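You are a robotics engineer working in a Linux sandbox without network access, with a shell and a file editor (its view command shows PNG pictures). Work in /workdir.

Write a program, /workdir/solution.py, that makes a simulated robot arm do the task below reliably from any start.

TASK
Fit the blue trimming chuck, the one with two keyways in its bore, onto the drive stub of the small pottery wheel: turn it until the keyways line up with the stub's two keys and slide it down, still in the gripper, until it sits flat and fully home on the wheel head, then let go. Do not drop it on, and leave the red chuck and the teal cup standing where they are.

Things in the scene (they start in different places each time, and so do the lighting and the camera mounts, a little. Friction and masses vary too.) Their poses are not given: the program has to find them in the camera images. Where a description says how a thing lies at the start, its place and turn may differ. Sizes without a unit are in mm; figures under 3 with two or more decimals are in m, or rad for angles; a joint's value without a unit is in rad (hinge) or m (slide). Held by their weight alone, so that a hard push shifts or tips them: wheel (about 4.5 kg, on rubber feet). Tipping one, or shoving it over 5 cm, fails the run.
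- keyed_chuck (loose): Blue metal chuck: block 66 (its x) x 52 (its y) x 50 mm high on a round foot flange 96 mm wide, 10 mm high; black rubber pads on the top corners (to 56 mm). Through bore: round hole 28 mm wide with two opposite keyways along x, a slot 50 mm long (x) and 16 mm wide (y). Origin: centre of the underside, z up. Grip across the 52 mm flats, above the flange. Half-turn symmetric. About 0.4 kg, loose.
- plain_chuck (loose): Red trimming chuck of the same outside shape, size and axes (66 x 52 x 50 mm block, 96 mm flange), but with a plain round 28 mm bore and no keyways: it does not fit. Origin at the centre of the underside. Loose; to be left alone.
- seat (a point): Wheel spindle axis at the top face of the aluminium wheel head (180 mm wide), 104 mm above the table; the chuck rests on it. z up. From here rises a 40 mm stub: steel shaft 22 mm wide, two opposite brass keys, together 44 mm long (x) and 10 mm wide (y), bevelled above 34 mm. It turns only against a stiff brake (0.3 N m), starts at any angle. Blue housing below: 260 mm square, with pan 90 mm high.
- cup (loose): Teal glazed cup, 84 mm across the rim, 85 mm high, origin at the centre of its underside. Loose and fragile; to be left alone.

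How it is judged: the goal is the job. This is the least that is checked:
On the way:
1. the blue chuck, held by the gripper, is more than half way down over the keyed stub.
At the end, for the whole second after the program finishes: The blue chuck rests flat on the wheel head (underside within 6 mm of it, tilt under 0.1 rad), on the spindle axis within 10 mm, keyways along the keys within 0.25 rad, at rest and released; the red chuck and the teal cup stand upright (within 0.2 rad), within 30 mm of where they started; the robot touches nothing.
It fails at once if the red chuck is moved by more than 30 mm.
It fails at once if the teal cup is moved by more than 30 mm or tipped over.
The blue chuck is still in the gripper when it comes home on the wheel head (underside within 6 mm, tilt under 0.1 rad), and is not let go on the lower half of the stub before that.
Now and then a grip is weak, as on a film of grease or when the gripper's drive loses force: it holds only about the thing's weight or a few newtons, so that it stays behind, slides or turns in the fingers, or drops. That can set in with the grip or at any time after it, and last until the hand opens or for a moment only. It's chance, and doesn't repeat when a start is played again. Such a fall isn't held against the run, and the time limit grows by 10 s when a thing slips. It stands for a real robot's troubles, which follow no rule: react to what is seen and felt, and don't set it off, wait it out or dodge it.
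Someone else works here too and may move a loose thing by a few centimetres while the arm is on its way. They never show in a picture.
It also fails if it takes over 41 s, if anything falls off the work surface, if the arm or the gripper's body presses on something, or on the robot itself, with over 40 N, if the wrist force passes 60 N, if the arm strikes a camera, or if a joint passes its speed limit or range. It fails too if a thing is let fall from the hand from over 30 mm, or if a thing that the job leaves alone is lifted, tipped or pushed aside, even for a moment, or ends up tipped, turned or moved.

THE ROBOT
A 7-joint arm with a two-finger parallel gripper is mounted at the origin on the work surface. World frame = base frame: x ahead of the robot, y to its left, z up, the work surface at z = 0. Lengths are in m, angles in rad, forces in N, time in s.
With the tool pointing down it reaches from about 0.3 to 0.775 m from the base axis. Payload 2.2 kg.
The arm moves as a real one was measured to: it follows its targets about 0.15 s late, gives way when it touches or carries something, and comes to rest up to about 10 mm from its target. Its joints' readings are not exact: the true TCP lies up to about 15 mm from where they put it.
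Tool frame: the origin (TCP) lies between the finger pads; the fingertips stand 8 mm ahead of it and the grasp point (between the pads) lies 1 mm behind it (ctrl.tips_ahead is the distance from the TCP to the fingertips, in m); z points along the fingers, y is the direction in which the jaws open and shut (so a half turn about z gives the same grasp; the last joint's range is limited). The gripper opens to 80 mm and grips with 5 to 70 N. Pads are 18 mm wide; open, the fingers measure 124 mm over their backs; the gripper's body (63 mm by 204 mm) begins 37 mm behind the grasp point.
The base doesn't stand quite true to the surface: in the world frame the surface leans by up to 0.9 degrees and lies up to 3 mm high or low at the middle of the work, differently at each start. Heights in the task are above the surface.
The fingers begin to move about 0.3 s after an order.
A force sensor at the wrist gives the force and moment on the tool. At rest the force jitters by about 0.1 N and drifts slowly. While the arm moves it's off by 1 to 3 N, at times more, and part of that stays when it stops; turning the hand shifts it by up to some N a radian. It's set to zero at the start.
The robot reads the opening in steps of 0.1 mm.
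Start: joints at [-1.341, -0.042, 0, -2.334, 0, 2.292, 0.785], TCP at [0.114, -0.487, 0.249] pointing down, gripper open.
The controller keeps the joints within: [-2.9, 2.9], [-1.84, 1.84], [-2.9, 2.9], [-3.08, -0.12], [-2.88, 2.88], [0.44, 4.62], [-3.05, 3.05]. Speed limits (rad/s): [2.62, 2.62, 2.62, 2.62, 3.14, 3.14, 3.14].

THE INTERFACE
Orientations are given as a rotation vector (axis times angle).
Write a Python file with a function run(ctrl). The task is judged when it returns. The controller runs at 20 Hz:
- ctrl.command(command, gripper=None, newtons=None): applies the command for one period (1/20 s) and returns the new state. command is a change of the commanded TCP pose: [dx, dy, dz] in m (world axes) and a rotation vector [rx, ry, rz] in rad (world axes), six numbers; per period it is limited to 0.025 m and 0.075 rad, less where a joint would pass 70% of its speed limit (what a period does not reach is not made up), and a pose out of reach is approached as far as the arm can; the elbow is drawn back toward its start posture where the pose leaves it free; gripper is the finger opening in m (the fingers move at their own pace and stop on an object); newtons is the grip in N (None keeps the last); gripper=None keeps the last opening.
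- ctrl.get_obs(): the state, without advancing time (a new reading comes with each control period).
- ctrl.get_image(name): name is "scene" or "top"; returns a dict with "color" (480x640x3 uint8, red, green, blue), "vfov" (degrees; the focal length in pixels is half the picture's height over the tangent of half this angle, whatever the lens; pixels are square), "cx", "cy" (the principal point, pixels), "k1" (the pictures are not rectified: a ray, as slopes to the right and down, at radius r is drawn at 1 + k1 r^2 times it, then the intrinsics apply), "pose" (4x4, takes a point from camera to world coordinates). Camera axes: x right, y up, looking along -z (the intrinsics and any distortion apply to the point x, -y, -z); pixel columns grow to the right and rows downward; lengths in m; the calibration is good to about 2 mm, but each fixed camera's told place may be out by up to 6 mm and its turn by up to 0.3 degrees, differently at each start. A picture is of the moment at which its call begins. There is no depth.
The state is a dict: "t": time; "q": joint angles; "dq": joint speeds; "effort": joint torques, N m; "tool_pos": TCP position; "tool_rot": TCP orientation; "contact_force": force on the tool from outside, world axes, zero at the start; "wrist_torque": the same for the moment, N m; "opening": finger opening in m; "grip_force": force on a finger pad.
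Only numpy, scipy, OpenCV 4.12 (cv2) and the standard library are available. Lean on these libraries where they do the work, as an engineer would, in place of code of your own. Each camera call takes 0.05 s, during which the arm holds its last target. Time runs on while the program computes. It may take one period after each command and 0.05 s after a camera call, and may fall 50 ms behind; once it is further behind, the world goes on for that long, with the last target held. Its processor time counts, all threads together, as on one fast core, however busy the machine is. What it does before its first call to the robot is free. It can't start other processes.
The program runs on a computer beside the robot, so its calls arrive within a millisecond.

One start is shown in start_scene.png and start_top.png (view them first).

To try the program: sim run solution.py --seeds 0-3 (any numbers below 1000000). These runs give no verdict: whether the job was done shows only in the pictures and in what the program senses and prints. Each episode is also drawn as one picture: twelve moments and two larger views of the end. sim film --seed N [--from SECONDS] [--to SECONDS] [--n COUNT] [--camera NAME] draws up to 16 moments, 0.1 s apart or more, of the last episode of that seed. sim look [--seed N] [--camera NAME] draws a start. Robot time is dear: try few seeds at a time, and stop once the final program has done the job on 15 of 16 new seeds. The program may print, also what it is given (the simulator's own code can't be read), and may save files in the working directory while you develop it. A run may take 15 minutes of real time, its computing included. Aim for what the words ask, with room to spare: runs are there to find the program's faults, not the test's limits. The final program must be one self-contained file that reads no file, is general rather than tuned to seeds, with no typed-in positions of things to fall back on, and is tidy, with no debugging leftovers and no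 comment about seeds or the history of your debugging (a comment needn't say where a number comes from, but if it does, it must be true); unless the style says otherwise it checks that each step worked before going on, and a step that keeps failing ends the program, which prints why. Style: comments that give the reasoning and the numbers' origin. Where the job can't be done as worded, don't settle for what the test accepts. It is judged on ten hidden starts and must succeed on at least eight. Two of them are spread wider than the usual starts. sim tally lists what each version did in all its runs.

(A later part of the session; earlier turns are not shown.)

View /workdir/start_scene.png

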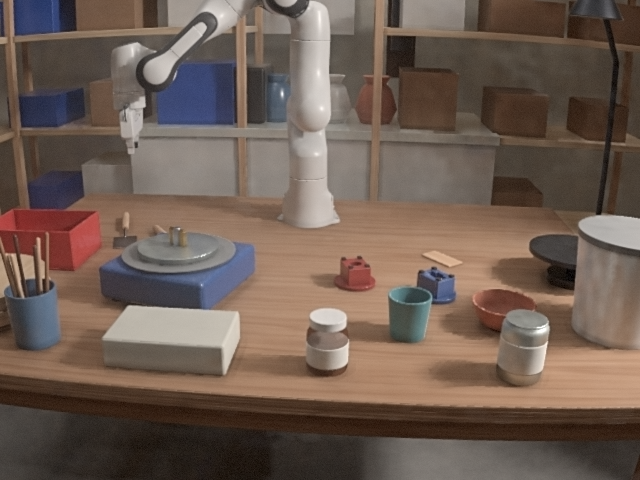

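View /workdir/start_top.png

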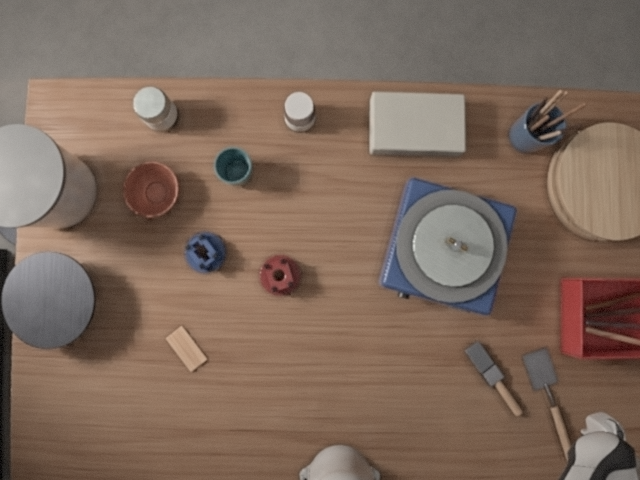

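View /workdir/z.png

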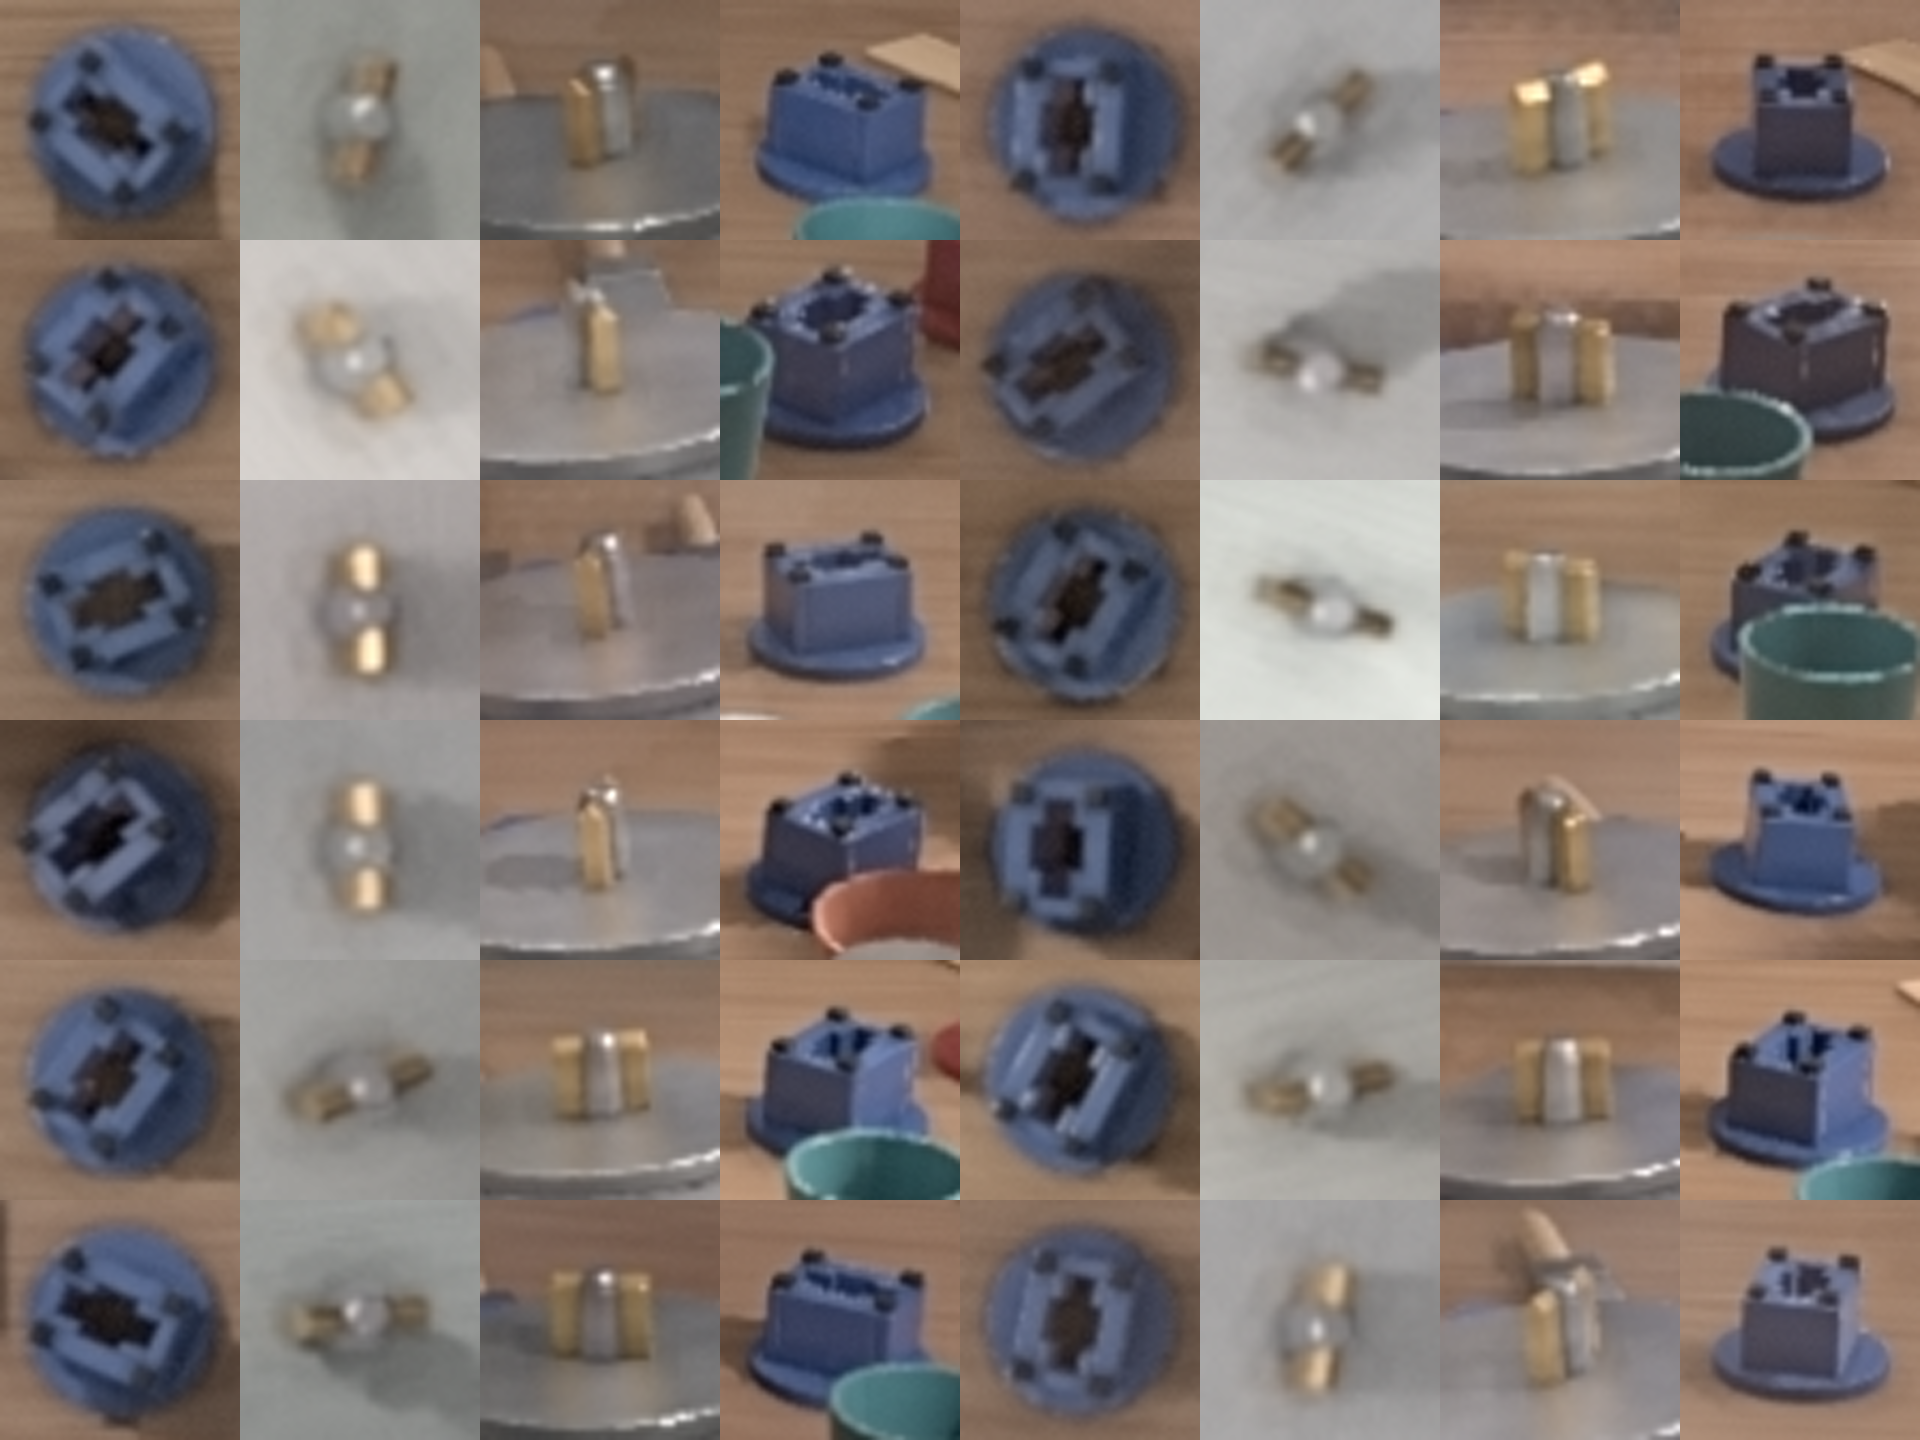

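```bash
cd /workdir; cat > per.py <<'E'
import cv2
import numpy as np
from scipy.ndimage import gaussian_filter1d
from scipy.optimize import least_squares
from scipy.spatial.transform import Rotation as Rot

cv2.setNumThreads(1)
UP = np.array([0.0, 0.0, 1.0])
FLANGE_R, FLANGE_H = 0.048, 0.010
BLOCK_X, BLOCK_Y, BLOCK_H = 0.033, 0.026, 0.050
SEAT_Z, HEAD_R, STUB_H = 0.104, 0.090, 0.040

def yawed(a): return Rot.from_rotvec([0.0, 0.0, a])

class View:
    def __init__(self, shots):
        s = shots[0]
        self.rgb = np.mean([x["color"] for x in shots], axis=0, dtype=np.float32)
        self.f = 0.5 * self.rgb.shape[0] / np.tan(np.radians(s["vfov"]) / 2)
        self.centre = np.array([s["cx"], s["cy"]])
        self.k1 = s["k1"]
        self.axes = s["pose"][:3, :3] * [1, -1, -1]
        self.eye = s["pose"][:3, 3].copy()

    def project(self, pts):
        c = (pts - self.eye) @ self.axes
        ray = c[..., :2] / c[..., 2:]
        return self.centre + self.f * ray * (1 + self.k1 * (ray ** 2).sum(-1, keepdims=True))

    def sample(self, px):
        return cv2.remap(self.rgb, px.astype(np.float32), None, cv2.INTER_LINEAR, borderMode=cv2.BORDER_REPLICATE)

    def plan(self, xs, ys, z):
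        x, y = np.meshgrid(xs, ys, indexing="ij")
        return self.sample(self.project(np.dstack([x, y, np.full_like(x, z)])))

def blueness(c): return (c[..., 2] - c[..., 0]) / (c[..., 2] + c[..., 0] + 10)
STEP=0.004
XS=np.arange(0.15,0.85,STEP); YS=np.arange(-0.6,0.6,STEP)
def ring(r0,r1,size):
    n=int(size/STEP); g=np.arange(-n,n+1)*STEP; r=np.hypot(*np.meshgrid(g,g))
    k=((r>=r0)&(r<r1)).astype(np.float32); return k/k.sum()
def share(mask,r0,r1): return cv2.filter2D(mask.astype(np.float32),-1,ring(r0,r1,r1),borderType=cv2.BORDER_CONSTANT)
def peak(s,z):
    i,j=np.unravel_index(s.argmax(),s.shape); return np.array([XS[i],YS[j],z]),s[i,j]
def is_blue(c): return (blueness(c)>0.08)&(c[...,2]>1.12*c[...,1])
def coarse_wheel(top):
    c=top.plan(XS,YS,0.09)
    grey=np.ptp(c,axis=2)<0.15*c.max(2)
    return peak(share(grey,0.03,0.11)*share(is_blue(c),0.12,0.16),SEAT_Z)
def coarse_chuck(top):
    b=is_blue(top.plan(XS,YS,0.015))
    return peak(share(b,0.022,0.046)-2*share(b,0.056,0.07),0.0)
def coarse_cup(top):
    c=top.plan(XS,YS,0.085)
    t=(c[...,1]>1.25*c[...,0]+3)&(c[...,2]<1.15*c[...,1])
    return peak(share(t,0,0.042),0.0)
def chuck_yaw(top,p):
    g=np.arange(-0.045,0.0451,0.001)
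    c=top.plan(p[0]+g,p[1]+g,p[2]+0.052)[...,2]
    x,y=np.meshgrid(g,g,indexing='ij')
    sc=[];A=np.radians(np.arange(0,180,3))
    for a in A:
        u,v=np.abs(x*np.cos(a)+y*np.sin(a)),np.abs(y*np.cos(a)-x*np.sin(a))
        face=(u<BLOCK_X)&(v<BLOCK_Y)
        dark=((u<.025)&(v<.008))|(np.hypot(u,v)<.014)|(np.hypot(u-.027,v-.020)<.006)
        sc.append(np.corrcoef(c[face],~dark[face])[0,1])
    return A[np.argmax(sc)],max(sc)
if __name__=='__main__':
    import pickle,glob
    for f in sorted(glob.glob('d/g*.pkl')):
        d=pickle.load(open(f,'rb')); top=View(d['top'])
        c=coarse_chuck(top)
        print(coarse_wheel(top),c,coarse_cup(top),np.round(chuck_yaw(top,c[0]),2))
E
python3 per.py | sed 's/array//g;s/np.float32//g'
```

```text
(([ 0.526, -0.188,  0.104]), (0.3497946)) (([0.422, 0.272, 0.   ]), (0.9074074)) (([0.69 , 0.268, 0.   ]), (0.6676218)) [0.89 0.8 ]
(([ 0.566, -0.28 ,  0.104]), (0.38262624)) (([0.638, 0.268, 0.   ]), (0.9228395)) (([0.758, 0.192, 0.   ]), (0.6676218)) [2.46 0.76]
(([ 0.538, -0.284,  0.104]), (0.36894178)) (([0.466, 0.104, 0.   ]), (0.91049385)) (([0.746, 0.184, 0.   ]), (0.7163324)) [1.99 0.84]
(([ 0.518, -0.188,  0.104]), (0.32759258)) (([0.542, 0.444, 0.   ]), (0.8765432)) (([0.67 , 0.272, 0.   ]), (0.5988539)) [2.3  0.65]
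(([ 0.398, -0.32 ,  0.104]), (0.37369183)) (([0.506, 0.268, 0.   ]), (0.9074074)) (([0.73 , 0.268, 0.   ]), (0.70200574)) [2.51 0.8 ]
(([ 0.478, -0.232,  0.104]), (0.38415816)) (([0.514, 0.24 , 0.   ]), (0.9197531)) (([0.726, 0.26 , 0.   ]), (0.7277937)) [1.15 0.75]
(([ 0.546, -0.072,  0.104]), (0.34058923)) (([0.402, 0.284, 0.   ]), (0.9074074)) (([0.734, 0.252, 0.   ]), (0.6762178)) [3.09 0.74]
(([ 0.478, -0.164,  0.104]), (0.27470466)) (([0.538, 0.296, 0.   ]), (0.66049385)) (([0.742, 0.236, 0.   ]), (0.18624642)) [2.25 0.82]
(([ 0.43 , -0.168,  0.104]), (0.30946854)) (([0.53 , 0.244, 0.   ]), (0.84876543)) (([0.706, 0.24 , 0.   ]), (0.6131805)) [2.62 0.8 ]
(([ 0.51 , -0.26 ,  0.104]), (0.35242286)) (([0.402, 0.468, 0.   ]), (0.904321)) (([0.75 , 0.232, 0.   ]), (0.70200574)) [3.09 0.82]
(([ 0.386, -0.28 ,  0.104]), (0.3501949)) (([0.462, 0.236, 0.   ]), (0.89197534)) (([0.71 , 0.268, 0.   ]), (0.71060175)) [2.67 0.76]
(([ 0.578, -0.248,  0.104]), (0.36899275)) (([0.446, 0.168, 0.   ]), (0.8611111)) (([0.718, 0.288, 0.   ]), (0.15186247)) [2.93 0.83]
```

```bash
cd /workdir; python3 - <<'E'
s=open('per.py').read().split("if __name__")[0]
s+='''
import pickle,time
def down(yaw): return yawed(yaw)*Rot.from_rotvec([np.pi,0,0])
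def run(ctrl):
    L=[];I={}
    o=ctrl.get_obs(); st=dict(p=o['tool_pos'].copy(),R=Rot.from_rotvec(o['tool_rot']),o=o)
    def cmd(p,R,**k):
        o=ctrl.command(np.r_[p-st['p'],(R*st['R'].inv()).as_rotvec()],**k); st.update(p=p.copy(),R=R,o=o); L.append(dict(o,cp=p.copy(),cr=R.as_rotvec()))
    def move(p,R,T,dyaw=None):
        p0,R0=st['p'],st['R']; w=(R*R0.inv()).as_rotvec(); n=int(T*20)
        for i in range(1,n+1):
            s=i/n; s=s**3*(10-15*s+6*s*s); cmd(p0+s*(p-p0),Rot.from_rotvec(s*w)*R0)
    def wait(T,**k):
        for i in range(int(T*20)): cmd(st['p'],st['R'],**k)
    def snap(n):
        I[n]=dict(top=[ctrl.get_image('top')],scene=[ctrl.get_image('scene')],o=ctrl.get_obs())
        o=st['o']; print(n,round(o['t'],2),np.round(1e3*(o['tool_pos']-st['p']),1),np.round((Rot.from_rotvec(o['tool_rot'])*st['R'].inv()).as_rotvec(),3),np.round(o['contact_force'],1),np.round(o['wrist_torque'],2),o['opening'],o['grip_force'],np.round(o['q'],2))
    snap('start'); top=View(I['start']['top'])
    w=coarse_wheel(top)[0]; c=coarse_chuck(top)[0]; a=chuck_yaw(top,c)[0]
    a=(a+np.pi/2)%np.pi-np.pi/2
    print(w,c,a)
    move(np.array([.40,-.1,.27]),down(-.5),2)
    move(c+[0,0,.10],down(a),2.5); wait(.6); snap('hover')
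    move(c+[0,0,.038],down(a),1.5); wait(.6); snap('down')
    wait(1.5,gripper=0,newtons=60); snap('grip')
    move(c+[0,0,.22],down(a),1.5); wait(.6); snap('lift')
    move(w+[0,0,.11],down(0),2.5); wait(.6); snap('over')
    for i in range(8):
        move(st['p']+[.002,0,0],st['R'],.1); wait(.4)
    for i in range(8):
        move(st['p']+[-.002,0,0],st['R'],.1); wait(.4)
    move(w+[0,0,.11],down(.8),1.2); wait(.6); snap('over2')
    move(w+[0,0,.11],down(1.57),1.2); wait(.6); snap('over3')
    move(w+[0,0,.11],down(-.8),2.5); wait(.6); snap('over4')
    move(w+[0,0.015,.11],down(-.8),.5); wait(.5)
    f0=st['o']['contact_force'][2]
    for i in range(100):
        cmd(st['p']-[0,0,.0007],st['R'])
        if st['o']['contact_force'][2]-f0>15: break
    wait(.6); snap('touch')
    pickle.dump((I,L),open('d/e%d.pkl'%time.time_ns(),'wb'))
'''
open('exp.py','w').write(s)
E
sim run exp.py --seeds 0-2; ls pics
```

```text
seed 0: ran (35.9 s)
  peaks (forces smoothed over 0.04 s; joint_speed as a share of its limit): {'wrist_N': 12.35, 'joint_speed': 0.46}
  printed:
    start 0.0 [0. 0. 0.] [0. 0. 0.] [0. 0. 0.] [-0. -0. -0.] 0.08054599999999999 0.0 [-1.34 -0.04  0.   -2.34 -0.    2.29  0.79]
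    [ 0.566 -0.28   0.104] [0.638 0.268 0.   ] -0.6806784082777888
    hover 5.2 [-1.9 -2.6 -0.7] [ 0.002 -0.014 -0.004] [-0.8 -0.4 -0.3] [ 0.02  0.02 -0.  ] 0.08054599999999999 0.0 [ 0.23  0.72  0.2  -1.64 -0.19  2.35  1.98]
    down 7.4 [-6.4 -4.6  2.3] [-0.013  0.016 -0.01 ] [-0.6  0.   0. ] [ 0.05 -0.03  0.01] 0.08054599999999999 0.0 [ 0.33  0.82  0.08 -1.61 -0.09  2.41  1.93]
    grip 9.0 [-6.  -3.9  2.2] [-0.011  0.016 -0.01 ] [-2.  -0.3  1.8] [0.08 0.17 0.01] 0.051809 59.646327186562615 [ 0.35  0.82  0.05 -1.61 -0.06  2.41  1.91]
    lift 11.2 [ 1.4 -1.7 -8.9] [-0.007 -0.011 -0.011] [-0.5  0.1 -4.6] [ 0.05 -0.   -0.  ] 0.051809 59.56298610972663 [ 0.37  0.55  0.04 -1.59 -0.03  2.15  1.89]
    over 14.4 [-4.1  1.2 -5.2] [-0.014  0.004 -0.012] [-0.9 -0.5 -4.7] [0.01 0.05 0.01] 0.051809 59.56252754031149 [-0.36  0.37 -0.11 -1.89  0.03  2.26  0.32]
    over2 24.3 [ 5.2 -0.7 -9.5] [ 0.01  -0.004 -0.018] [-0.8 -1.  -4.7] [-0.11  0.08  0.01] 0.051809 59.56233929926027 [-0.52  0.4   0.07 -1.85 -0.02  2.25 -0.44]
    over3 26.2 [ 5.1 -0.4 -9.1] [ 0.011 -0.005 -0.017] [-0.7 -1.6 -4.6] [-0.16  0.06  0.03] 0.051809 59.56284638435184 [-0.56  0.4   0.11 -1.85 -0.04  2.25 -1.2 ]
    over4 29.4 [ 2.9 -2.6 -9.1] [-0.01   0.007  0.145] [-0.8  0.  -4.4] [0.04 0.01 0.01] 0.051809 59.562990648348006 [-0.32  0.4  -0.15 -1.86  0.06  2.25  0.94]
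    touch 34.5 [-2.7  2.1 13.5] [0.01  0.01  0.136] [-3.4  1.9 12.1] [-0.01  0.72 -0.07] 0.051809 59.31664274423383 [-0.4   0.4  -0.04 -1.92  0.02  2.3   1.  ]
seed 1: ran (35.7 s)
  peaks (forces smoothed over 0.04 s; joint_speed as a share of its limit): {'wrist_N': 12.57, 'joint_speed': 0.48}
  printed:
    start 0.0 [0. 0. 0.] [0. 0. 0.] [0. 0. 0.] [ 0.   -0.01  0.  ] 0.08054599999999999 0.0 [-1.34 -0.04  0.   -2.34  0.    2.29  0.79]
    [ 0.526 -0.188  0.104] [0.422 0.272 0.   ] 0.8377580409572785
    hover 5.2 [-3.3 -4.6  0.4] [-0.015  0.007 -0.009] [-0.2  1.2  0.1] [ 0.05 -0.01  0.02] 0.08054599999999999 0.0 [ 0.24  0.28  0.31 -2.4  -0.2   2.64  0.67]
    down 7.4 [-4.  -4.4  2.3] [-0.012  0.01  -0.008] [0.  1.  0.1] [0.04 0.01 0.01] 0.08054599999999999 0.0 [ 0.43  0.43  0.12 -2.37 -0.15  2.78  0.64]
    grip 9.0 [-2.9 -4.5  2. ] [-0.012  0.011 -0.008] [-0.8 -0.1  3.6] [-0.3   0.07  0.02] 0.051705999999999995 59.995654821395874 [ 0.48  0.43  0.08 -2.37 -0.1   2.78  0.6 ]
    lift 11.2 [ 1.9 -2.1 -8.1] [-0.008 -0.016 -0.009] [ 0.1  1.  -4.2] [0.02 0.06 0.02] 0.051705999999999995 59.985403418540955 [ 0.51  0.03  0.06 -2.37 -0.03  2.4   0.55]
    over 14.4 [-2.5 -0.1 -5.3] [-0.015 -0.009  0.002] [ 0.1  0.9 -4. ] [0.04 0.05 0.02] 0.051705999999999995 59.985228180885315 [-0.1   0.18 -0.25 -2.18  0.05  2.37  0.41]
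    over2 24.3 [ 5.1  0.1 -9.4] [ 0.011 -0.002 -0.02 ] [ 0.1  0.9 -3.9] [-0.06  0.06  0.01] 0.051705999999999995 59.985859394073486 [-0.37  0.2   0.03 -2.15  0.01  2.35 -0.34]
    over3 26.2 [ 5.2  0.3 -9.2] [ 0.013 -0.003 -0.02 ] [-0.5  1.1 -4.1] [-0.12  0.04  0.01] 0.051705999999999995 59.985299706459045 [-0.4   0.2   0.06 -2.15  0.    2.35 -1.11]
    over4 29.4 [ 3.4 -3.7 -9.4] [-0.012  0.007  0.149] [ 0.3  0.6 -4.2] [ 0.04 -0.    0.02] 0.051705999999999995 59.98547852039337 [-0.26  0.2  -0.08 -2.15  0.    2.35  1.09]
    touch 34.3 [-2.5  0.2 14.5] [-0.001  0.009  0.141] [-2.5  1.2 12.3] [-0.22  0.54 -0.06] 0.051705999999999995 60.019015073776245 [-0.29  0.21 -0.03 -2.2   0.    2.4   1.12]
seed 2: ran (36.2 s)
  peaks (forces smoothed over 0.04 s; joint_speed as a share of its limit): {'wrist_N': 13.75, 'joint_speed': 0.49}; upsets: ['keyed_chuck was moved 19 mm at 3.8 s']
  printed:
    start 0.0 [0. 0. 0.] [0. 0. 0.] [0. 0. 0.] [ 0.    0.01 -0.  ] 0.08054599999999999 0.0 [-1.34 -0.04  0.   -2.34 -0.    2.29  0.79]
    [ 0.518 -0.188  0.104] [0.542 0.444 0.   ] -0.837758040957278
    hover 5.2 [-1.2 -2.8 -1.5] [ 0.006 -0.011 -0.009] [ 0.1  0.1 -0.3] [ 0.02 -0.01  0.01] 0.08054599999999999 0.0 [ 0.48  0.75  0.24 -1.6  -0.23  2.33  2.45]
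    down 7.4 [-5.1 -6.6  2.1] [-0.017  0.013 -0.011] [-0.1 -0.1  0.2] [ 0.06 -0.05  0.01] 0.08054599999999999 0.0 [ 0.61  0.84  0.09 -1.57 -0.11  2.38  2.38]
    grip 9.0 [-4.7 -6.   1.9] [-0.016  0.013 -0.011] [-1.  -0.8  1.7] [-0.04  0.09 -0.  ] 0.052118 58.90509997290792 [ 0.64  0.84  0.06 -1.56 -0.07  2.38  2.36]
    lift 11.2 [ 1.7 -1.2 -7.3] [-0.002 -0.012 -0.011] [ 0.2  0.2 -3.2] [0.08 0.   0.01] 0.052118 58.820451874053106 [ 0.65  0.57  0.04 -1.55 -0.04  2.13  2.34]
    over 14.4 [-5.2  1.2 -3.4] [-0.009  0.013 -0.011] [ 0.1  0.  -3.5] [0.03 0.03 0.01] 0.052118 58.818897187302355 [-0.14  0.15 -0.21 -2.2   0.03  2.34  0.43]
    over2 24.3 [ 4.   0.4 -8. ] [ 0.014  0.006 -0.02 ] [-0.1  0.3 -3. ] [-0.09  0.02  0.01] 0.052118 58.81720198143739 [-0.37  0.18  0.02 -2.17  0.01  2.34 -0.35]
    over3 26.2 [ 4.1  0.6 -7.9] [ 0.016  0.006 -0.02 ] [-0.2  0.  -3.2] [-0.12  0.01 -0.01] 0.052118 58.817488282802515 [-0.4   0.18  0.05 -2.17  0.01  2.34 -1.12]
    over4 29.4 [ 2.6 -2.7 -8. ] [-0.003  0.013  0.147] [ 0.   0.2 -3.1] [ 0.05 -0.01 -0.  ] 0.052118 58.819058593944646 [-0.28  0.18 -0.07 -2.17  0.01  2.34  1.09]
    touch 34.8 [-3.3  0.7 14.4] [0.003 0.013 0.139] [-3.4  1.3 13.2] [-0.08  0.92 -0.09] 0.052118 58.4332616583157 [-0.29  0.2  -0.03 -2.23  0.01  2.42  1.12]
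seed 0 drawn, picture: /workdir/pics/film_15_0.png
seed 1 drawn, picture: /workdir/pics/film_15_1.png
seed 2 drawn, picture: /workdir/pics/film_15_2.png
3 run
film_15_0.png
film_15_1.png
film_15_2.png
```

```bash
cd /workdir; cat > v3.py <<'E'
import pickle,glob,cv2,numpy as np
from per import *
import matplotlib
E
python3 v3.py; cat > v3.py <<'E'
import pickle,glob,cv2,numpy as np
from per import *
rows=[]
for f in sorted(glob.glob('d/e*.pkl')):
    I,L=pickle.load(open(f,'rb'))
    for cam in('top','scene'):
        r=[]
        for n in ['hover','down','grip','over','over2','over3','over4','touch']:
            v=View(I[n][cam]); p=v.project(I[n]['o']['tool_pos'])
            im=cv2.getRectSubPix(v.rgb.astype('uint8')[:,:,::-1],(120,120),tuple(p)); im=cv2.resize(im,(240,240),interpolation=cv2.INTER_CUBIC); cv2.circle(im,(120,120),2,(0,255,0),-1); r.append(im)
        rows.append(np.hstack(r))
cv2.imwrite('z.png',np.vstack(rows))
np.set_printoptions(precision=1,suppress=True,linewidth=200)
for l in L[270:470:3]+L[-60::2]:
    print('%.2f'%l['t'],l['cp']*1e3,l['tool_pos']*1e3,1e3*(Rot.from_rotvec(l['tool_rot'])*Rot.from_rotvec(l['cr']).inv()).as_rotvec(),l['contact_force'])
for l in L[144:175]: print('%.2f'%l['t'],l['opening'],l['grip_force'])
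E
python3 v3.py
```

View /workdir/z.png

View /workdir/pics/film_15_0.png

```text
14.05 [ 518. -188.  214.] [ 512.6 -186.8  210.8] [-12.2  14.1  -9.9] [ 0.2  0.4 -3.1]
14.20 [ 518. -188.  214.] [ 512.7 -186.6  210.7] [-10.6  13.7 -10. ] [-0.1  0.1 -3.3]
14.35 [ 518. -188.  214.] [ 512.7 -186.9  210.6] [ -9.   13.2 -10.7] [-0.1  0.2 -3.3]
14.60 [ 520. -188.  214.] [ 513.  -186.6  210.6] [ -6.9  12.5 -10.7] [-0.1  0.3 -3.3]
14.75 [ 520. -188.  214.] [ 514.  -186.3  211.3] [-6.5 10.4 -9.7] [ 0.2  0.1 -3. ]
14.90 [ 520. -188.  214.] [ 514.7 -186.1  211.4] [-5.6  9.4 -9.1] [-0.   0.3 -3.2]
15.05 [ 521. -188.  214.] [ 514.6 -186.1  211.2] [-4.2  9.4 -9.5] [-0.1  0.3 -3.3]
15.20 [ 522. -188.  214.] [ 515.4 -186.   211.4] [-3.4  8.3 -9.2] [ 0.   0.8 -3.4]
15.35 [ 522. -188.  214.] [ 516.8 -185.8  211.4] [-2.9  7.1 -8.1] [-0.2  0.5 -3.2]
15.50 [ 522. -188.  214.] [ 517.  -185.9  211. ] [-1.8  7.3 -8.3] [-0.2  0.5 -3.1]
15.65 [ 524. -188.  214.] [ 517.2 -185.9  211.1] [-0.9  6.6 -8.4] [-0.1  0.4 -3.1]
15.80 [ 524. -188.  214.] [ 518.8 -185.7  211.4] [-0.6  4.8 -7.3] [ 0.1  0.6 -2.8]
15.95 [ 524. -188.  214.] [ 519.2 -185.7  211. ] [ 0.2  4.9 -7.1] [ 0.1  0.3 -3.2]
16.10 [ 526. -188.  214.] [ 519.2 -185.7  210.9] [ 1.1  4.7 -7.4] [-0.4  0.4 -3.2]
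16.25 [ 526. -188.  214.] [ 520.5 -185.6  211.3] [ 1.4  3.  -6.5] [-0.   0.1 -3. ]
16.40 [ 526. -188.  214.] [ 521.4 -185.5  211.1] [ 1.9  2.6 -5.9] [ 0.2  0.2 -3.4]
16.55 [ 527. -188.  214.] [ 521.4 -185.6  210.9] [ 2.7  2.7 -6.3] [ 0.2  0.1 -3.3]
16.70 [ 528. -188.  214.] [ 522.2 -185.5  211.1] [ 3.1  1.5 -5.9] [-0.4  0.2 -3.2]
16.85 [ 528. -188.  214.] [ 523.5 -185.4  211.2] [ 3.3  0.4 -4.9] [ 0.1 -0.  -3.2]
17.00 [ 528. -188.  214.] [ 523.7 -185.4  210.9] [ 4.   0.6 -5. ] [ 0.1 -0.1 -3.5]
17.15 [ 530. -188.  214.] [ 523.9 -185.5  210.9] [ 4.5  0.1 -5.1] [-0.6  0.2 -3.5]
17.30 [ 530. -188.  214.] [ 525.5 -185.3  211.2] [ 4.5 -1.5 -4. ] [-0.1  0.3 -3.1]
17.45 [ 530. -188.  214.] [ 525.9 -185.3  210.9] [ 5.1 -1.4 -3.8] [-0.   0.3 -3.6]
17.60 [ 532. -188.  214.] [ 525.9 -185.4  210.8] [ 5.6 -1.4 -4.1] [-0.   0.1 -3.3]
17.75 [ 532. -188.  214.] [ 527.2 -185.3  211.2] [ 5.6 -3.1 -3.3] [-0.3  0.  -3.8]
17.90 [ 532. -188.  214.] [ 528.1 -185.2  211. ] [ 5.9 -3.4 -2.6] [-0.3  0.2 -3.2]
18.05 [ 533. -188.  214.] [ 528.1 -185.3  210.7] [ 6.4 -3.2 -3. ] [-0.   0.2 -3.2]
18.20 [ 534. -188.  214.] [ 528.8 -185.3  211. ] [ 6.5 -4.3 -2.6] [-0.  -0.  -3.1]
18.35 [ 534. -188.  214.] [ 530.2 -185.1  211. ] [ 6.5 -5.3 -1.6] [ 0.3  0.2 -3.1]
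18.50 [ 534. -188.  214.] [ 530.3 -185.3  210.7] [ 7.  -5.  -1.7] [-0.1  0.7 -3.3]
18.65 [ 532. -188.  214.] [ 530.3 -185.4  210.6] [ 7.4 -5.1 -2.1] [-0.   0.5 -3.1]
18.80 [ 532. -188.  214.] [ 530.1 -185.9  210.6] [ 7.6 -5.2 -3.1] [ 0.   0.3 -3.1]
18.95 [ 532. -188.  214.] [ 530.1 -185.9  210.6] [ 8.  -5.3 -3.2] [ 0.   0.6 -3.3]
19.10 [ 530. -188.  214.] [ 530.2 -185.8  210.6] [ 8.3 -5.4 -3. ] [-0.1  0.4 -3.2]
19.25 [ 530. -188.  214.] [ 530.  -186.2  210.6] [ 8.6 -5.4 -3.9] [-0.2  0.2 -3.1]
19.40 [ 530. -188.  214.] [ 529.9 -186.5  210.6] [ 8.8 -5.5 -4.5] [ 0.   0.3 -3.1]
19.55 [ 529. -188.  214.] [ 529.9 -186.3  210.6] [ 9.1 -5.6 -4.2] [-0.   0.4 -3.2]
19.70 [ 528. -188.  214.] [ 529.7 -186.5  210.4] [ 9.2 -5.1 -4.3] [-0.1  0.3 -3.3]
19.85 [ 528. -188.  214.] [ 528.9 -186.9  209.8] [ 9.5 -3.8 -5. ] [-0.2  0.  -3.4]
20.00 [ 528. -188.  214.] [ 529.  -186.8  209.8] [ 9.6 -3.8 -4.7] [ 0.   0.2 -3.3]
20.15 [ 526. -188.  214.] [ 528.9 -186.7  209.7] [ 9.7 -3.5 -4.5] [ 0.3  0.3 -3.4]
20.30 [ 526. -188.  214.] [ 527.9 -187.1  208.8] [10.2 -1.6 -5.3] [-0.1  0.1 -3.4]
20.45 [ 526. -188.  214.] [ 527.7 -187.1  208.7] [10.4 -1.3 -5.4] [-0.1  0.2 -3.3]
20.60 [ 524. -188.  214.] [ 527.7 -187.   208.7] [10.4 -1.3 -4.9] [ 0.   0.3 -3.2]
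20.75 [ 524. -188.  214.] [ 527.  -187.2  208. ] [10.8  0.2 -5.6] [-0.1  0.6 -3.2]
20.90 [ 524. -188.  214.] [ 526.5 -187.5  207.7] [11.   1.1 -6. ] [-0.2 -0.1 -3.1]
21.05 [ 523. -188.  214.] [ 526.5 -187.3  207.6] [11.2  1.  -5.6] [-0.   0.4 -3.1]
21.20 [ 522. -188.  214.] [ 526.1 -187.4  207.3] [11.3  1.9 -5.8] [-0.4  0.4 -3.3]
21.35 [ 522. -188.  214.] [ 525.3 -187.7  206.6] [11.7  3.4 -6.6] [-0.2  0.3 -3.3]
21.50 [ 522. -188.  214.] [ 525.3 -187.6  206.6] [11.9  3.4 -6.4] [ 0.2  0.3 -3.2]
21.65 [ 520. -188.  214.] [ 525.2 -187.6  206.5] [12.   3.6 -6.3] [-0.2  0.2 -3. ]
21.80 [ 520. -188.  214.] [ 524.3 -187.9  205.7] [12.4  5.5 -7.2] [-0.1 -0.1 -3.4]
21.95 [ 520. -188.  214.] [ 524.1 -188.   205.6] [12.5  5.7 -7.3] [ 0.1  0.  -3.3]
22.10 [ 518. -188.  214.] [ 524.2 -187.8  205.8] [12.5  5.4 -7. ] [ 0.2  0.  -3.1]
22.25 [ 518. -188.  214.] [ 522.9 -188.   205.6] [12.8  6.6 -7.7] [-0.2 -0.3 -3.3]
22.40 [ 518. -188.  214.] [ 522.  -188.   205.8] [12.9  6.9 -8.1] [-0.1 -0.  -3. ]
22.55 [ 518. -188.  214.] [ 522.  -187.8  206. ] [12.9  6.6 -8.4] [ 0.1 -0.  -3.3]
22.70 [ 518. -188.  214.] [ 521.9 -187.7  206. ] [ 12.7   6.9 -35.7] [-0.  -0.  -3.1]
22.85 [ 518. -188.  214.] [ 522.  -187.5  205.9] [  10.7    8.  -111.1] [-0.2  0.2 -3.6]
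23.00 [ 518. -188.  214.] [ 522.1 -187.4  205.9] [  10.2    8.5 -190. ] [-1.  -0.4 -3.1]
23.15 [ 518. -188.  214.] [ 522.  -187.5  205.9] [  10.7    8.6 -239.2] [-0.3 -0.2 -2.3]
23.30 [ 518. -188.  214.] [ 522.  -187.6  205.9] [  11.8    8.4 -238.5] [-0.5  0.4 -3.1]
23.45 [ 518. -188.  214.] [ 522.  -187.6  205.9] [  13.     7.8 -188.1] [ 0.2  0.2 -2.2]
23.60 [ 518. -188.  214.] [ 522.  -187.6  206. ] [  14.     6.9 -110.2] [ 0.5  0.2 -2.5]
23.75 [ 518. -188.  214.] [ 522.  -187.6  206. ] [ 14.3   6.4 -48.4] [ 0.5  0.6 -2.8]
23.90 [ 518. -188.  214.] [ 522.  -187.6  206. ] [ 14.    6.4 -27.3] [-0.4  0.2 -2.8]
24.05 [ 518. -188.  214.] [ 522.  -187.6  206. ] [ 13.9   6.4 -21.7] [-0.1  0.1 -3. ]
31.85 [ 518.  -173.   195.1] [ 513.6 -172.   195.5] [  6.5  24.1 144.1] [ 0.3  0.3 -3.4]
31.95 [ 518.  -173.   193.7] [ 513.6 -172.   194. ] [  6.5  24.  144.1] [-0.2  0.1 -3.5]
32.05 [ 518.  -173.   192.3] [ 513.6 -172.   192.5] [  6.5  24.1 144.1] [-0.2  0.2 -3.4]
32.15 [ 518.  -173.   190.9] [ 513.7 -172.   191.1] [  6.5  24.1 144. ] [-0.2  0.2 -3.1]
32.25 [ 518.  -173.   189.5] [ 513.7 -172.   189.7] [  6.6  24.1 144. ] [-0.2  0.1 -3.3]
32.35 [ 518.  -173.   188.1] [ 513.7 -172.   188.3] [  6.6  24.  144. ] [ 0.1  0.5 -2.9]
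32.45 [ 518.  -173.   186.7] [ 513.7 -172.   187. ] [  6.6  24.  143.9] [-0.2  0.4 -3.2]
32.55 [ 518.  -173.   185.3] [ 513.7 -172.   185.6] [  6.7  24.  143.9] [-0.4  0.2 -3. ]
32.65 [ 518.  -173.   183.9] [ 513.7 -172.   184.2] [  6.7  24.  143.9] [-0.5 -0.2 -3.6]
32.75 [ 518.  -173.   182.5] [ 513.7 -172.   182.8] [  6.7  24.  143.8] [-0.1 -0.1 -3.1]
32.85 [ 518.  -173.   181.1] [ 513.7 -172.   181.4] [  6.7  24.  143.8] [-0.4  0.4 -3.1]
32.95 [ 518.  -173.   179.7] [ 513.7 -172.   180. ] [  6.7  24.  143.8] [-0.4  0.2 -3.3]
33.05 [ 518.  -173.   178.3] [ 513.7 -172.   178.6] [  6.7  23.9 143.7] [-0.2  0.1 -3.1]
33.15 [ 518.  -173.   176.9] [ 513.8 -172.   177.6] [  6.6  23.6 143.5] [-0.9  0.  -0. ]
33.25 [ 518.  -173.   175.5] [ 514.  -172.2  177.6] [  6.1  22.3 143.1] [-0.5 -0.1 -0.8]
33.35 [ 518.  -173.   174.1] [ 514.  -172.1  177.5] [  6.   21.6 142.9] [-0.8  0.3  0.8]
33.45 [ 518.  -173.   172.7] [ 514.1 -172.1  177.3] [  5.7  20.8 142.5] [-1.   0.4  2. ]
33.55 [ 518.  -173.   171.3] [ 514.1 -172.2  177.2] [  5.5  19.9 142.1] [-1.5  0.7  3.6]
33.65 [ 518.  -173.   169.9] [ 514.2 -172.2  177.1] [  5.2  19.1 141.7] [-1.7  0.7  4.8]
33.75 [ 518.  -173.   168.5] [ 514.2 -172.2  177. ] [  4.9  18.3 141.2] [-1.9  0.7  5.9]
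33.85 [ 518.  -173.   167.1] [ 514.3 -172.2  176.9] [  4.7  17.6 140.8] [-2.6  1.   7.4]
33.95 [ 518.  -173.   165.7] [ 514.4 -172.2  176.9] [  4.4  16.7 140.4] [-2.6  0.8  8.8]
34.05 [ 518.  -173.   164.3] [ 514.4 -172.2  176.8] [  4.1  15.8 140.1] [-2.7  1.1 10.2]
34.15 [ 518.  -173.   162.9] [ 514.5 -172.2  176.7] [  3.8  15.  139.8] [-3.1  1.2 11.5]
34.25 [ 518.  -173.   162.2] [ 514.6 -172.2  176.6] [  3.5  14.1 139.4] [-3.   1.1 12.8]
34.35 [ 518.  -173.   162.2] [ 514.7 -172.3  176.6] [  3.2  13.4 139.1] [-3.4  1.4 13.3]
34.45 [ 518.  -173.   162.2] [ 514.7 -172.3  176.6] [  3.2  13.1 139. ] [-3.3  1.4 13. ]
34.55 [ 518.  -173.   162.2] [ 514.7 -172.3  176.6] [  3.2  13.1 138.8] [-3.4  1.5 13.2]
34.65 [ 518.  -173.   162.2] [ 514.7 -172.3  176.6] [  3.3  13.1 138.8] [-3.3  1.3 13. ]
34.75 [ 518.  -173.   162.2] [ 514.7 -172.3  176.6] [  3.4  13.  138.7] [-3.3  1.4 13.2]
7.55 0.08054599999999999 0.0
7.60 0.08054599999999999 0.0
7.65 0.08054599999999999 0.0
7.70 0.08054599999999999 0.0
7.75 0.08054599999999999 0.0
7.80 0.08054599999999999 0.0
7.85 0.07828 0.0
7.90 0.074366 0.417975839227438
7.95 0.069628 0.3447796443515472
8.00 0.064787 0.3327373663705657
8.05 0.059843 0.3313428253856898
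8.10 0.054898999999999996 0.3298565068234893
8.15 0.052118 58.91417777573224
8.20 0.052118 58.91977749648504
8.25 0.052118 58.91368082840927
8.30 0.052118 58.914309441897785
8.35 0.052118 58.913557465566555
8.40 0.052118 58.91405888061854
8.45 0.052118 58.91337330554961
8.50 0.052118 58.91210758534726
8.55 0.052118 58.91268877428956
8.60 0.052118 58.91072380603873
8.65 0.052118 58.90936594209052
8.70 0.052118 58.90872469419264
8.75 0.052118 58.908022466202965
8.80 0.052118 58.90755807165988
8.85 0.052118 58.90622030114173
8.90 0.052118 58.90762325579999
8.95 0.052118 58.90520368586294
9.00 0.052118 58.90509997290792
9.15 0.052118 58.89882605551975
Traceback (most recent call last):
  File "/workdir/v3.py", line 3, in <module>
    import matplotlib
ModuleNotFoundError: No module named 'matplotlib'
```

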